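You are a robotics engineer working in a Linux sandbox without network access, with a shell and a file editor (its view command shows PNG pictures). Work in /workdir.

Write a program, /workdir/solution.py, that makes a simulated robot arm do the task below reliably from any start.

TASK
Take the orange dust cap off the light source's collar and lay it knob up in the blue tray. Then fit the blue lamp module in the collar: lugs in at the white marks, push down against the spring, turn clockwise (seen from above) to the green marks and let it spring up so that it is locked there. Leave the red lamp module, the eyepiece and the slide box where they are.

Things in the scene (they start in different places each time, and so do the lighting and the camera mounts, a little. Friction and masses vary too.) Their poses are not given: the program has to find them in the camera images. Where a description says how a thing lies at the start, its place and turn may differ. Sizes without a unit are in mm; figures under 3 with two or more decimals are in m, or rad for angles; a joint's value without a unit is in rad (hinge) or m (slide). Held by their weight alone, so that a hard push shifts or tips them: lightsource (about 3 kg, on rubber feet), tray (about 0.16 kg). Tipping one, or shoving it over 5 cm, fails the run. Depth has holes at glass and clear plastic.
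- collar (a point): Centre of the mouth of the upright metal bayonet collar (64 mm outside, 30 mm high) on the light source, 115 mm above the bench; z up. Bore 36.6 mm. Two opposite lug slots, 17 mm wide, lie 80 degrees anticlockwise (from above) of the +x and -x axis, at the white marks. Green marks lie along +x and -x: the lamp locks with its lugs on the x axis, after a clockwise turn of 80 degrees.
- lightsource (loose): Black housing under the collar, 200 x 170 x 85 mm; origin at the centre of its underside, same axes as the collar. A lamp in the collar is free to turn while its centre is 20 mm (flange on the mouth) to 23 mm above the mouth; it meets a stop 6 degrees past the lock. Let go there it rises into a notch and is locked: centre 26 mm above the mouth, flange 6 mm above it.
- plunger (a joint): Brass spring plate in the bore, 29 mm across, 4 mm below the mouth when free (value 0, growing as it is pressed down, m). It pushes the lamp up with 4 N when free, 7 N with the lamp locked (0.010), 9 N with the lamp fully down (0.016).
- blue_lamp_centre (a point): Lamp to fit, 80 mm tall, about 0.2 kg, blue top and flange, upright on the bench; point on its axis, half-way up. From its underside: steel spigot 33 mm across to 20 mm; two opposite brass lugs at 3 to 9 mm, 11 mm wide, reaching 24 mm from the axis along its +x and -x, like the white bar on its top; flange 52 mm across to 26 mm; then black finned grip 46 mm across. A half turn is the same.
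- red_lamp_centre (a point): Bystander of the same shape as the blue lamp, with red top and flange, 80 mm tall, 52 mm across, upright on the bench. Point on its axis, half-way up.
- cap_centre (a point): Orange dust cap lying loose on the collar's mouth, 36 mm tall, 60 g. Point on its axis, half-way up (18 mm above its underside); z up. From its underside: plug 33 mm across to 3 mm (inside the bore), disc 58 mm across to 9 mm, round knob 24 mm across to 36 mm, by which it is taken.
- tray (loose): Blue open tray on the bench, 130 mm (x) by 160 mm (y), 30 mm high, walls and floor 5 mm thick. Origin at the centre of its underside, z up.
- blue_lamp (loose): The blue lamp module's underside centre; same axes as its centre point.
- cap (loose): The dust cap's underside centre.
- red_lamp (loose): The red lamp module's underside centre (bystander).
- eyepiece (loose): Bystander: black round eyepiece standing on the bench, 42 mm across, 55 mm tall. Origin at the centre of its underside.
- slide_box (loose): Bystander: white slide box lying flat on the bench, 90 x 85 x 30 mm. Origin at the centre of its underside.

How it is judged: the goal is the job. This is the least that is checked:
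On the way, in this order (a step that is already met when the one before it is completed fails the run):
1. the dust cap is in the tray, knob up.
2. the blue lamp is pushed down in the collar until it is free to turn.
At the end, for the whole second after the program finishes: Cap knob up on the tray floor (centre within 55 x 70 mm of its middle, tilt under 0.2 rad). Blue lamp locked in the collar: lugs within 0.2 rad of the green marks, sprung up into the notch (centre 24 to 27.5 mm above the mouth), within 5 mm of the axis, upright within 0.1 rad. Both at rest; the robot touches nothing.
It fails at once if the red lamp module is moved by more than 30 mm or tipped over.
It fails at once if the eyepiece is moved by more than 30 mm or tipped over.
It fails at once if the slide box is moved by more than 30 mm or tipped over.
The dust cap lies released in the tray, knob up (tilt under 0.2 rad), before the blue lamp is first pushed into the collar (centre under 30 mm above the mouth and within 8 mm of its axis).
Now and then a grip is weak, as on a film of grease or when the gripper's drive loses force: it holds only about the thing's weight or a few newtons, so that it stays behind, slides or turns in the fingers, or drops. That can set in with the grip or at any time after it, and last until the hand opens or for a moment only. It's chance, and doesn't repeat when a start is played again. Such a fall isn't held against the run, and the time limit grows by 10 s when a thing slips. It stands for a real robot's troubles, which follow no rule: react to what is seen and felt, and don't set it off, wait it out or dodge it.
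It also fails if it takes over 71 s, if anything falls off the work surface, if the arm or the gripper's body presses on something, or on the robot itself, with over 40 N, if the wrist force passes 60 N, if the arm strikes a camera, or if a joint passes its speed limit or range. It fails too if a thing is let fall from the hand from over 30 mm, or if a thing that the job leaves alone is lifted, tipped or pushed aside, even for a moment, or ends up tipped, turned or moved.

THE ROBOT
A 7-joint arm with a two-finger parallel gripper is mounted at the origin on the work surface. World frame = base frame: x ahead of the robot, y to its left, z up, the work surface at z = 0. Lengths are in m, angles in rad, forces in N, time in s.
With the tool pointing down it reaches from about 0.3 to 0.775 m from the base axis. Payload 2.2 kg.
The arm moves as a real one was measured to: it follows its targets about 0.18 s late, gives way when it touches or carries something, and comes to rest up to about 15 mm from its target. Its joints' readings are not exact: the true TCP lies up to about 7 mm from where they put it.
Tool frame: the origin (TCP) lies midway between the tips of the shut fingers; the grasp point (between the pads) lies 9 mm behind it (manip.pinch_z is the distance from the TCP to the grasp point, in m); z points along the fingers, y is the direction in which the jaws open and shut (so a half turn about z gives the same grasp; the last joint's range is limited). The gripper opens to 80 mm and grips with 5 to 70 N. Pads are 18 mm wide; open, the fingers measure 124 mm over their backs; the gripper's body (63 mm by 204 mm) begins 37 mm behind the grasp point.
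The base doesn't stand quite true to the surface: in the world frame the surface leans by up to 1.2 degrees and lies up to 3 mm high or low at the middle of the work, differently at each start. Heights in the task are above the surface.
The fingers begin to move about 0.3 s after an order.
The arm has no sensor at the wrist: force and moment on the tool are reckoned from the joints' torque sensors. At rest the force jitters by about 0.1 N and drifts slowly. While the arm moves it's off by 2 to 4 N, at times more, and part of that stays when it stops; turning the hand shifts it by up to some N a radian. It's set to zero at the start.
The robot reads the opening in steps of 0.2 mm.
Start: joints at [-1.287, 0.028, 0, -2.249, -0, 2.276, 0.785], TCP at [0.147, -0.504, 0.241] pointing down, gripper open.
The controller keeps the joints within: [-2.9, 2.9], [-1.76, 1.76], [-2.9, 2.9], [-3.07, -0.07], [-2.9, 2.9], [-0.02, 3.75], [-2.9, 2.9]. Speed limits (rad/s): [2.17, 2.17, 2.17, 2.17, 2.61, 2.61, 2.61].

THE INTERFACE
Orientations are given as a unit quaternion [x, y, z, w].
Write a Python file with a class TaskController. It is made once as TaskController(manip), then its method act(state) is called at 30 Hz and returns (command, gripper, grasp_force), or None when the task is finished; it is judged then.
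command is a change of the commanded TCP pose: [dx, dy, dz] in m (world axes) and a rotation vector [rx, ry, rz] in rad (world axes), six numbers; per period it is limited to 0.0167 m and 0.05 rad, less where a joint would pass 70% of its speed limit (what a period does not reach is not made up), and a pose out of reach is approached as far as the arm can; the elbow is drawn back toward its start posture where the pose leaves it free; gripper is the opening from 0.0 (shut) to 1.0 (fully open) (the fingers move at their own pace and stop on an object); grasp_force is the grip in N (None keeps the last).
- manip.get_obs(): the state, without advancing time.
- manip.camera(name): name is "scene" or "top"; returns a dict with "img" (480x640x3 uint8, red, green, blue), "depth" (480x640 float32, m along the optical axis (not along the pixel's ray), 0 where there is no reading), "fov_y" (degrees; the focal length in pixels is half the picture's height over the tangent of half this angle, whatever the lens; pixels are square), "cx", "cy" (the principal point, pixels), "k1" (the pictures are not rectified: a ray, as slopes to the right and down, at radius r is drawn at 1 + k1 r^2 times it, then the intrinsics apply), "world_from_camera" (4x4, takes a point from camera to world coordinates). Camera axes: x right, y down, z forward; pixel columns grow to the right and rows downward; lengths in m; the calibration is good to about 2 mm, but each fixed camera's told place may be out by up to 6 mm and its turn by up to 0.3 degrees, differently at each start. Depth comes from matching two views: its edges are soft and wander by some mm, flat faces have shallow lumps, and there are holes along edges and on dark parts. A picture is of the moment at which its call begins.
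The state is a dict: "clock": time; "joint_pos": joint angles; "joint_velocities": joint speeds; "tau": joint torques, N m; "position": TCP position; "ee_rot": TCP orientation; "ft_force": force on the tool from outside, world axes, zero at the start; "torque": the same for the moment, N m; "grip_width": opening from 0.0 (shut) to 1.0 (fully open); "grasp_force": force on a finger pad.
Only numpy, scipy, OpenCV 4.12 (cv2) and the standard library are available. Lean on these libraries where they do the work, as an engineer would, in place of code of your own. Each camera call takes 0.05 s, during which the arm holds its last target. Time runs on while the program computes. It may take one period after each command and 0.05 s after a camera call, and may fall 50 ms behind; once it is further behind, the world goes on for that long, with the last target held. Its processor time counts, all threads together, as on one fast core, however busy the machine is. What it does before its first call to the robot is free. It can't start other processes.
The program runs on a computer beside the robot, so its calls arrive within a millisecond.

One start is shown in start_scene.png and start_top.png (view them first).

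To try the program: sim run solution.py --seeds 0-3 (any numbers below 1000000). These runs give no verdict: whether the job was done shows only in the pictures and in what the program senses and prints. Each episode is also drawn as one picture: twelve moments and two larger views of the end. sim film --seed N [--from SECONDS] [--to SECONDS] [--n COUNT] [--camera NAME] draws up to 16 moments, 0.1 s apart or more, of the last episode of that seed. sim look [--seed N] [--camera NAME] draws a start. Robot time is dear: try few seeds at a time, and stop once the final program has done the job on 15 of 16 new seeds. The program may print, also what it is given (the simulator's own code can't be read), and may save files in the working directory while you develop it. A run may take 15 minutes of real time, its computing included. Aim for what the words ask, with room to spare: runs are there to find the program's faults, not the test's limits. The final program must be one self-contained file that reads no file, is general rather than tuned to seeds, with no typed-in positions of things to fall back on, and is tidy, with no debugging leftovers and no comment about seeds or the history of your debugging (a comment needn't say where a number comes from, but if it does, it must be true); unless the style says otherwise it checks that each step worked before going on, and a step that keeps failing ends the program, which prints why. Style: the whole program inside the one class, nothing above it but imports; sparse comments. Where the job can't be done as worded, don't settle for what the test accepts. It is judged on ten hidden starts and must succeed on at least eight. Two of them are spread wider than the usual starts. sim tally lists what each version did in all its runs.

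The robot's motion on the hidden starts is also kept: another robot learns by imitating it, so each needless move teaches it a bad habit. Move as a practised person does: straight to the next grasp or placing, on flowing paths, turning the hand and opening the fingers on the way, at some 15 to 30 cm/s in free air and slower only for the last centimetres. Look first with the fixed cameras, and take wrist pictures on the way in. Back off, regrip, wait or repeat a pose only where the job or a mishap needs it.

View /workdir/start_scene.png

View /workdir/start_top.png

```bash
cd /workdir; ls -la; sim --help; sim run --help; sim look --help; nproc; python3 -c "import cv2, scipy, numpy; print(scipy.__version__, numpy.__version__)"; python3 -c "import matplotlib"
```

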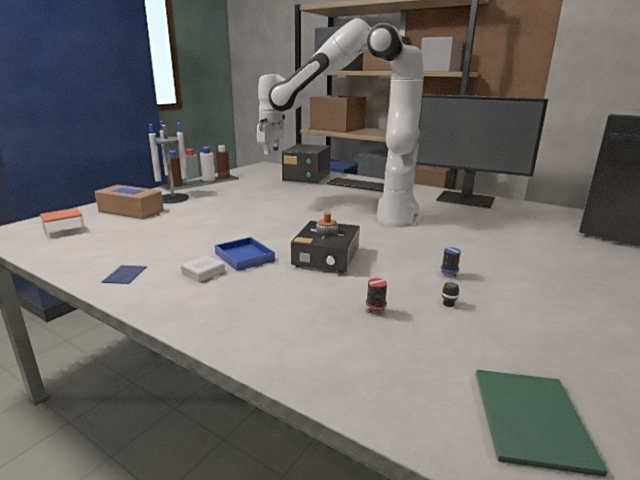

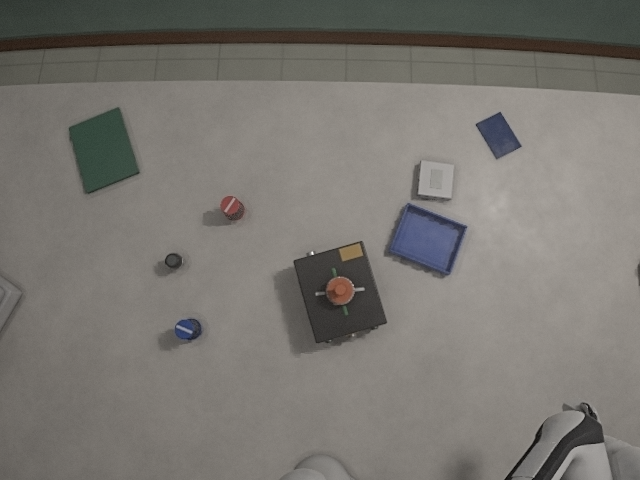

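```text
total 744
drwxr-xr-x  3 agent agent   4096 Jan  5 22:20 .
drwxr-xr-x 23 root  root    4096 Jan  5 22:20 ..
drwxr-xr-x  2 agent agent   4096 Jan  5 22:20 pics
-rw-r--r--  1 agent agent 403415 Jan  1  1970 start_scene.png
-rw-r--r--  1 agent agent 342098 Jan  1  1970 start_top.png
usage: sim [-h] {run,look,film,tally} ...

positional arguments:
  {run,look,film,tally}

options:
  -h, --help            show this help message and exit
usage: sim run [-h] [--seeds SEEDS] [--film] program

positional arguments:
  program

options:
  -h, --help     show this help message and exit
  --seeds SEEDS
  --film
usage: sim look [-h] [--seed SEED] [--camera CAMERA]

options:
  -h, --help       show this help message and exit
  --seed SEED
  --camera CAMERA
4
1.16.1 2.3.5
Traceback (most recent call last):
  File "<string>", line 1, in <module>
    import matplotlib
ModuleNotFoundError: No module named 'matplotlib'
```

```bash
cd /workdir; mkdir -p data; cat > grab.py <<'E'
import numpy as np, pickle, time, os
class TaskController:
    def __init__(s, manip):
        s.m=manip
    def act(s, st):
        d={n:[s.m.camera(n) for _ in range(3)] for n in ("top","scene")}
        d['st']=st
        k=len(os.listdir('/workdir/data'))
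        f='/workdir/data/g_%d.pkl'%int(abs(d['top'][0]['world_from_camera'][0][3])*1e6)
        pickle.dump(d,open(f,'wb'))
        print(f,st, s.m.pinch_z,[a for a in dir(s.m) if a[0]!='_'])
        for n in ("top","scene"): print({k:v for k,v in d[n][0].items() if k not in('img','depth')})
        return None
E
time sim run grab.py --seeds 0-7; ls data pics
```

```text
seed 0: ran (1.6 s)
  peaks (forces smoothed over 0.04 s; joint_speed as a share of its limit): {'wrist_N': 0.09, 'joint_speed': 0.0}
  printed:
    /workdir/data/g_365504.pkl {'clock': 0.0, 'joint_pos': array([-1.28709934e+00,  2.64458140e-02,  1.23632319e-04, -2.24803771e+00,
           -2.34777592e-09,  2.27614696e+00,  7.85409396e-01]), 'joint_velocities': array([-1.88829067e-03, -1.11888374e-03, -1.76748430e-03, -3.97708754e-04,
            8.99625631e-04,  3.51711545e-03, -2.07232805e-05]), 'tau': array([ -0.10561366, -28.6352879 ,  -0.04607449,  20.79886439,
             0.48031718,   2.23013461,   0.22057576]), 'position': array([ 0.14711362, -0.50433882,  0.24209691]), 'ee_rot': array([ 8.00003946e-01, -5.99994162e-01,  6.66361583e-04,  4.97708872e-04]), 'ft_force': array([0., 0., 0.]), 'torque': array([-0.00156379, -0.00101152, -0.00235219]), 'grasp_force': 0.0, 'grip_width': 1.0002484472049689} 0.0088 ['MotionError', 'camera', 'get_obs', 'pinch_z']
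    {'fov_y': 51.26554130861473, 'cx': 323.21233199928423, 'cy': 237.32058041748323, 'k1': -0.12670821473833724, 'world_from_camera': array([[-0.00730292, -0.98431   ,  0.17629658,  0.36550444],
           [-0.99992987,  0.00883187,  0.0078895 , -0.02308215],
           [-0.00932274, -0.1762266 , -0.98430548,  1.2274416 ],
           [ 0.        ,  0.        ,  0.        ,  1.        ]])}
    {'fov_y': 60.110365774155426, 'cx': 317.43066687907617, 'cy': 238.97116893904038, 'k1': -0.014505905309355926, 'world_from_camera': array([[-0.54733419,  0.31498041, -0.77537902,  1.46620395],
           [ 0.83671438,  0.2261862 , -0.49874727,  0.58943402],
           [ 0.01828441, -0.92175221, -0.38734808,  0.55227949],
           [ 0.        ,  0.        ,  0.        ,  1.        ]])}
seed 1: ran (1.6 s)
  peaks (forces smoothed over 0.04 s; joint_speed as a share of its limit): {'wrist_N': 0.07, 'joint_speed': 0.0}
  printed:
    /workdir/data/g_368243.pkl {'clock': 0.0, 'joint_pos': array([-1.28709923e+00,  2.64460089e-02,  1.01032003e-04, -2.24804674e+00,
            1.63846449e-06,  2.27616148e+00,  7.85397420e-01]), 'joint_velocities': array([-0.00160269, -0.00041739,  0.00212172,  0.00219884,  0.00111343,
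            0.00216378,  0.00102349]), 'tau': array([  0.46479339, -28.77032643,   0.51645428,  20.74931246,
             0.49162341,   2.22471967,   0.21990534]), 'position': array([ 0.14710226, -0.50434163,  0.24209417]), 'ee_rot': array([ 8.00000475e-01, -5.99998786e-01,  6.68671942e-04,  4.99051690e-04]), 'ft_force': array([0., 0., 0.]), 'torque': array([ 0.00232116, -0.00531071,  0.00157123]), 'grasp_force': 0.0, 'grip_width': 1.0002484472049689} 0.0088 ['MotionError', 'camera', 'get_obs', 'pinch_z']
    {'fov_y': 51.26554130861473, 'cx': 323.21233199928423, 'cy': 237.32058041748323, 'k1': -0.12670821473833724, 'world_from_camera': array([[-1.99084016e-02, -9.85479625e-01,  1.68622547e-01,
             3.68243167e-01],
           [-9.99797312e-01,  2.01289422e-02, -4.01512065e-04,
             2.52258827e-03],
           [-2.99851155e-03, -1.68596363e-01, -9.85680615e-01,
             1.24912858e+00],
           [ 0.00000000e+00,  0.00000000e+00,  0.00000000e+00,
             1.00000000e+00]])}
    {'fov_y': 60.110365774155426, 'cx': 317.43066687907617, 'cy': 238.97116893904038, 'k1': -0.014505905309355926, 'world_from_camera': array([[-0.52671004,  0.28974629, -0.7991393 ,  1.47701963],
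           [ 0.84989565,  0.19712619, -0.48869075,  0.57467701],
           [ 0.01593495, -0.93658334, -0.35008246,  0.48903525],
           [ 0.        ,  0.        ,  0.        ,  1.        ]])}
seed 2: ran (1.6 s)
  peaks (forces smoothed over 0.04 s; joint_speed as a share of its limit): {'wrist_N': 0.09, 'joint_speed': 0.0}
  printed:
    /workdir/data/g_354603.pkl {'clock': 0.0, 'joint_pos': array([-1.28707985e+00,  2.64528487e-02,  1.34114585e-04, -2.24803735e+00,
           -4.64298455e-06,  2.27616751e+00,  7.85401461e-01]), 'joint_velocities': array([ 1.08817960e-03, -7.42463785e-04,  7.78580738e-04, -2.60037275e-03,
            5.79697258e-05,  3.36671873e-04,  7.44465235e-04]), 'tau': array([ -0.24206699, -28.59780397,  -0.2013538 ,  20.81373938,
             0.48837104,   2.23452353,   0.19690304]), 'position': array([ 0.14712939, -0.5043384 ,  0.24209519]), 'ee_rot': array([ 8.00016213e-01, -5.99977795e-01,  6.70941490e-04,  5.03168114e-04]), 'ft_force': array([0., 0., 0.]), 'torque': array([ 0.00058458,  0.00304978, -0.00166102]), 'grasp_force': 0.0, 'grip_width': 1.0002484472049689} 0.0088 ['MotionError', 'camera', 'get_obs', 'pinch_z']
    {'fov_y': 51.26554130861473, 'cx': 323.21233199928423, 'cy': 237.32058041748323, 'k1': -0.12670821473833724, 'world_from_camera': array([[ 1.43224828e-02, -9.82844787e-01,  1.83877651e-01,
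             3.54603573e-01],
           [-9.99801123e-01, -1.66291182e-02, -1.10084495e-02,
             7.56111578e-04],
           [ 1.38773204e-02, -1.83683414e-01, -9.82887493e-01,
             1.25007329e+00],
           [ 0.00000000e+00,  0.00000000e+00,  0.00000000e+00,
             1.00000000e+00]])}
    {'fov_y': 60.110365774155426, 'cx': 317.43066687907617, 'cy': 238.97116893904038, 'k1': -0.014505905309355926, 'world_from_camera': array([[-0.54812776,  0.32720047, -0.7697375 ,  1.48343135],
           [ 0.83628927,  0.19979595, -0.51058969,  0.59428652],
           [-0.01327475, -0.92359159, -0.38314795,  0.54005253],
           [ 0.        ,  0.        ,  0.        ,  1.        ]])}
seed 3: ran (1.6 s)
  peaks (forces smoothed over 0.04 s; joint_speed as a share of its limit): {'wrist_N': 0.06, 'joint_speed': 0.0}
  printed:
    /workdir/data/g_347240.pkl {'clock': 0.0, 'joint_pos': array([-1.28707357e+00,  2.64434597e-02,  1.87471737e-04, -2.24804064e+00,
            9.63738106e-06,  2.27615700e+00,  7.85403357e-01]), 'joint_velocities': array([ 4.62250081e-05,  7.85788167e-04, -4.46384967e-04, -7.07579257e-04,
           -7.08235391e-05, -1.00472059e-03,  1.71604005e-04]), 'tau': array([ -0.60844073, -28.85937848,  -0.5719235 ,  20.66212131,
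             0.48676823,   2.22595067,   0.22682442]), 'position': array([ 0.1471603 , -0.50432648,  0.24209776]), 'ee_rot': array([ 8.00030755e-01, -5.99958408e-01,  6.72881704e-04,  4.96909957e-04]), 'ft_force': array([0., 0., 0.]), 'torque': array([-0.00154483, -0.0021476 , -0.00328405]), 'grasp_force': 0.0, 'grip_width': 1.0002484472049689} 0.0088 ['MotionError', 'camera', 'get_obs', 'pinch_z']
    {'fov_y': 51.26554130861473, 'cx': 323.21233199928423, 'cy': 237.32058041748323, 'k1': -0.12670821473833724, 'world_from_camera': array([[ 0.02335142, -0.98516166,  0.170033  ,  0.34724074],
           [-0.99965557, -0.02097191,  0.01577729, -0.00587885],
           [-0.01197727, -0.17034286, -0.98531206,  1.2458114 ],
           [ 0.        ,  0.        ,  0.        ,  1.        ]])}
    {'fov_y': 60.110365774155426, 'cx': 317.43066687907617, 'cy': 238.97116893904038, 'k1': -0.014505905309355926, 'world_from_camera': array([[-0.5427002 ,  0.33797388, -0.76892792,  1.47382804],
           [ 0.83981857,  0.2036721 , -0.50321212,  0.58315805],
           [-0.01346338, -0.91885327, -0.39436963,  0.54965039],
           [ 0.        ,  0.        ,  0.        ,  1.        ]])}
seed 4: ran (1.6 s)
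  peaks (forces smoothed over 0.04 s; joint_speed as a share of its limit): {'wrist_N': 0.06, 'joint_speed': 0.0}
  printed:
    /workdir/data/g_363349.pkl {'clock': 0.0, 'joint_pos': array([-1.28709747e+00,  2.64428986e-02,  1.03273211e-04, -2.24803848e+00,
            2.94505221e-06,  2.27615758e+00,  7.85390457e-01]), 'joint_velocities': array([-5.43236948e-04, -9.75751379e-04, -9.08054480e-04,  4.85685022e-04,
            7.39442079e-04, -1.92842395e-04, -1.11998260e-05]), 'tau': array([  0.35755545, -28.89207019,   0.37767055,  20.68962596,
             0.46691809,   2.24070909,   0.19105606]), 'position': array([ 0.1471052 , -0.50434366,  0.24209905]), 'ee_rot': array([ 8.00003507e-01, -5.99994738e-01,  6.71973783e-04,  5.00870572e-04]), 'ft_force': array([0., 0., 0.]), 'torque': array([ 0.00609986, -0.00438117,  0.00655055]), 'grasp_force': 0.0, 'grip_width': 1.0002484472049689} 0.0088 ['MotionError', 'camera', 'get_obs', 'pinch_z']
    {'fov_y': 51.26554130861473, 'cx': 323.21233199928423, 'cy': 237.32058041748323, 'k1': -0.12670821473833724, 'world_from_camera': array([[ 0.01166238, -0.9845462 ,  0.17473628,  0.36334956],
           [-0.99988164, -0.00972876,  0.01191846, -0.00752928],
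           [-0.0100343 , -0.1748546 , -0.98454313,  1.25471902],
           [ 0.        ,  0.        ,  0.        ,  1.        ]])}
    {'fov_y': 60.110365774155426, 'cx': 317.43066687907617, 'cy': 238.97116893904038, 'k1': -0.014505905309355926, 'world_from_camera': array([[-0.532844  ,  0.2970473 , -0.79236366,  1.48828822],
           [ 0.8462016 ,  0.18207907, -0.50078943,  0.61320303],
           [-0.0044853 , -0.93734205, -0.34838164,  0.51993993],
           [ 0.        ,  0.        ,  0.        ,  1.        ]])}
seed 5: ran (1.6 s)
  peaks (forces smoothed over 0.04 s; joint_speed as a share of its limit): {'wrist_N': 0.07, 'joint_speed': 0.0}
  printed:
    /workdir/data/g_357985.pkl {'clock': 0.0, 'joint_pos': array([-1.28708652e+00,  2.64487808e-02,  1.19539666e-04, -2.24804681e+00,
            3.97978355e-06,  2.27615378e+00,  7.85388609e-01]), 'joint_velocities': array([-0.00097067, -0.00226489,  0.00070346, -0.00048353,  0.0007494 ,
           -0.00233875, -0.00099304]), 'tau': array([ -0.14558374, -28.52505587,  -0.09949275,  20.82679736,
             0.47458186,   2.23629243,   0.22958269]), 'position': array([ 0.14711774, -0.50433506,  0.242092  ]), 'ee_rot': array([ 8.00012030e-01, -5.99983387e-01,  6.65139861e-04,  4.94970024e-04]), 'ft_force': array([0., 0., 0.]), 'torque': array([-0.00051551,  0.00137985,  0.00221192]), 'grasp_force': 0.0, 'grip_width': 1.0002484472049689} 0.0088 ['MotionError', 'camera', 'get_obs', 'pinch_z']
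    {'fov_y': 51.26554130861473, 'cx': 323.21233199928423, 'cy': 237.32058041748323, 'k1': -0.12670821473833724, 'world_from_camera': array([[-1.60446315e-02, -9.84942488e-01,  1.72136183e-01,
             3.57985040e-01],
           [-9.99871116e-01,  1.59027395e-02, -2.20336998e-03,
            -8.25400867e-03],
           [-5.67244179e-04, -1.72149350e-01, -9.85070698e-01,
             1.23625552e+00],
           [ 0.00000000e+00,  0.00000000e+00,  0.00000000e+00,
             1.00000000e+00]])}
    {'fov_y': 60.110365774155426, 'cx': 317.43066687907617, 'cy': 238.97116893904038, 'k1': -0.014505905309355926, 'world_from_camera': array([[-0.55730902,  0.29111305, -0.77759878,  1.47253499],
           [ 0.82950496,  0.23631596, -0.50603981,  0.57417426],
           [ 0.03644421, -0.92704259, -0.37318073,  0.53794631],
           [ 0.        ,  0.        ,  0.        ,  1.        ]])}
seed 6: ran (1.6 s)
  peaks (forces smoothed over 0.04 s; joint_speed as a share of its limit): {'wrist_N': 0.06, 'joint_speed': 0.0}
  printed:
    /workdir/data/g_402396.pkl {'clock': 0.0, 'joint_pos': array([-1.28710522e+00,  2.64419344e-02,  1.01373434e-04, -2.24804304e+00,
           -6.74167911e-06,  2.27616556e+00,  7.85398969e-01]), 'joint_velocities': array([ 1.28850383e-04, -7.17163956e-04, -4.77611637e-04,  1.17994945e-03,
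            6.14581357e-04,  1.00376151e-04,  4.47373618e-05]), 'tau': array([  0.38098571, -28.68955755,   0.40282144,  20.76630801,
             0.45601678,   2.23596274,   0.20435528]), 'position': array([ 0.14709931, -0.50434536,  0.24209828]), 'ee_rot': array([ 7.99999940e-01, -5.99999491e-01,  6.71496506e-04,  5.05157472e-04]), 'ft_force': array([0., 0., 0.]), 'torque': array([0.00268359, 0.00097659, 0.00124467]), 'grasp_force': 0.0, 'grip_width': 1.0002484472049689} 0.0088 ['MotionError', 'camera', 'get_obs', 'pinch_z']
    {'fov_y': 51.26554130861473, 'cx': 323.21233199928423, 'cy': 237.32058041748323, 'k1': -0.12670821473833724, 'world_from_camera': array([[ 1.26462843e-02, -9.89104570e-01,  1.46670448e-01,
             4.02396852e-01],
           [-9.99920016e-01, -1.24827392e-02,  2.03543682e-03,
            -1.73204681e-02],
           [-1.82410907e-04, -1.46684457e-01, -9.89183318e-01,
             1.24410476e+00],
           [ 0.00000000e+00,  0.00000000e+00,  0.00000000e+00,
             1.00000000e+00]])}
    {'fov_y': 60.110365774155426, 'cx': 317.43066687907617, 'cy': 238.97116893904038, 'k1': -0.014505905309355926, 'world_from_camera': array([[-0.53813517,  0.30460676, -0.78589138,  1.47525845],
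           [ 0.84276884,  0.20806379, -0.49643746,  0.58789665],
           [ 0.01229734, -0.92947522, -0.36867952,  0.52731789],
           [ 0.        ,  0.        ,  0.        ,  1.        ]])}
seed 7: ran (1.6 s)
  peaks (forces smoothed over 0.04 s; joint_speed as a share of its limit): {'wrist_N': 0.1, 'joint_speed': 0.0}
  printed:
    /workdir/data/g_332850.pkl {'clock': 0.0, 'joint_pos': array([-1.28708767e+00,  2.64539976e-02,  1.57444493e-04, -2.24804876e+00,
            2.86960040e-06,  2.27615388e+00,  7.85398674e-01]), 'joint_velocities': array([-2.00829008e-05,  9.74725350e-05,  1.12999387e-03, -9.77562236e-04,
            6.51587306e-04,  2.48366833e-04, -9.30802769e-04]), 'tau': array([ -0.3847284 , -28.5973301 ,  -0.39949562,  20.84329024,
             0.47820324,   2.21045762,   0.22308361]), 'position': array([ 0.1471359 , -0.50432847,  0.24208843]), 'ee_rot': array([ 8.00020250e-01, -5.99972430e-01,  6.62373497e-04,  4.92772805e-04]), 'ft_force': array([0., 0., 0.]), 'torque': array([-0.00327579,  0.00219375,  0.005943  ]), 'grasp_force': 0.0, 'grip_width': 1.0002484472049689} 0.0088 ['MotionError', 'camera', 'get_obs', 'pinch_z']
    {'fov_y': 51.26554130861473, 'cx': 323.21233199928423, 'cy': 237.32058041748323, 'k1': -0.12670821473833724, 'world_from_camera': array([[ 0.02962752, -0.97970786,  0.19822894,  0.33285039],
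           [-0.99918295, -0.02357415,  0.03282835, -0.0282415 ],
           [-0.02748911, -0.1990396 , -0.97960583,  1.22901287],
           [ 0.        ,  0.        ,  0.        ,  1.        ]])}
    {'fov_y': 60.110365774155426, 'cx': 317.43066687907617, 'cy': 238.97116893904038, 'k1': -0.014505905309355926, 'world_from_camera': array([[-0.54094458,  0.3210908 , -0.77735427,  1.45542764],
           [ 0.84092597,  0.19009263, -0.5066639 ,  0.57000973],
           [-0.0149158 , -0.92777448, -0.37284317,  0.52343798],
           [ 0.        ,  0.        ,  0.        ,  1.        ]])}
8 run
data:
g_332850.pkl
g_347240.pkl
g_354603.pkl
g_357985.pkl
g_363349.pkl
g_365504.pkl
g_368243.pkl
g_402396.pkl

pics:

real	0m9.420s
user	0m0.020s
sys	0m0.008s
```

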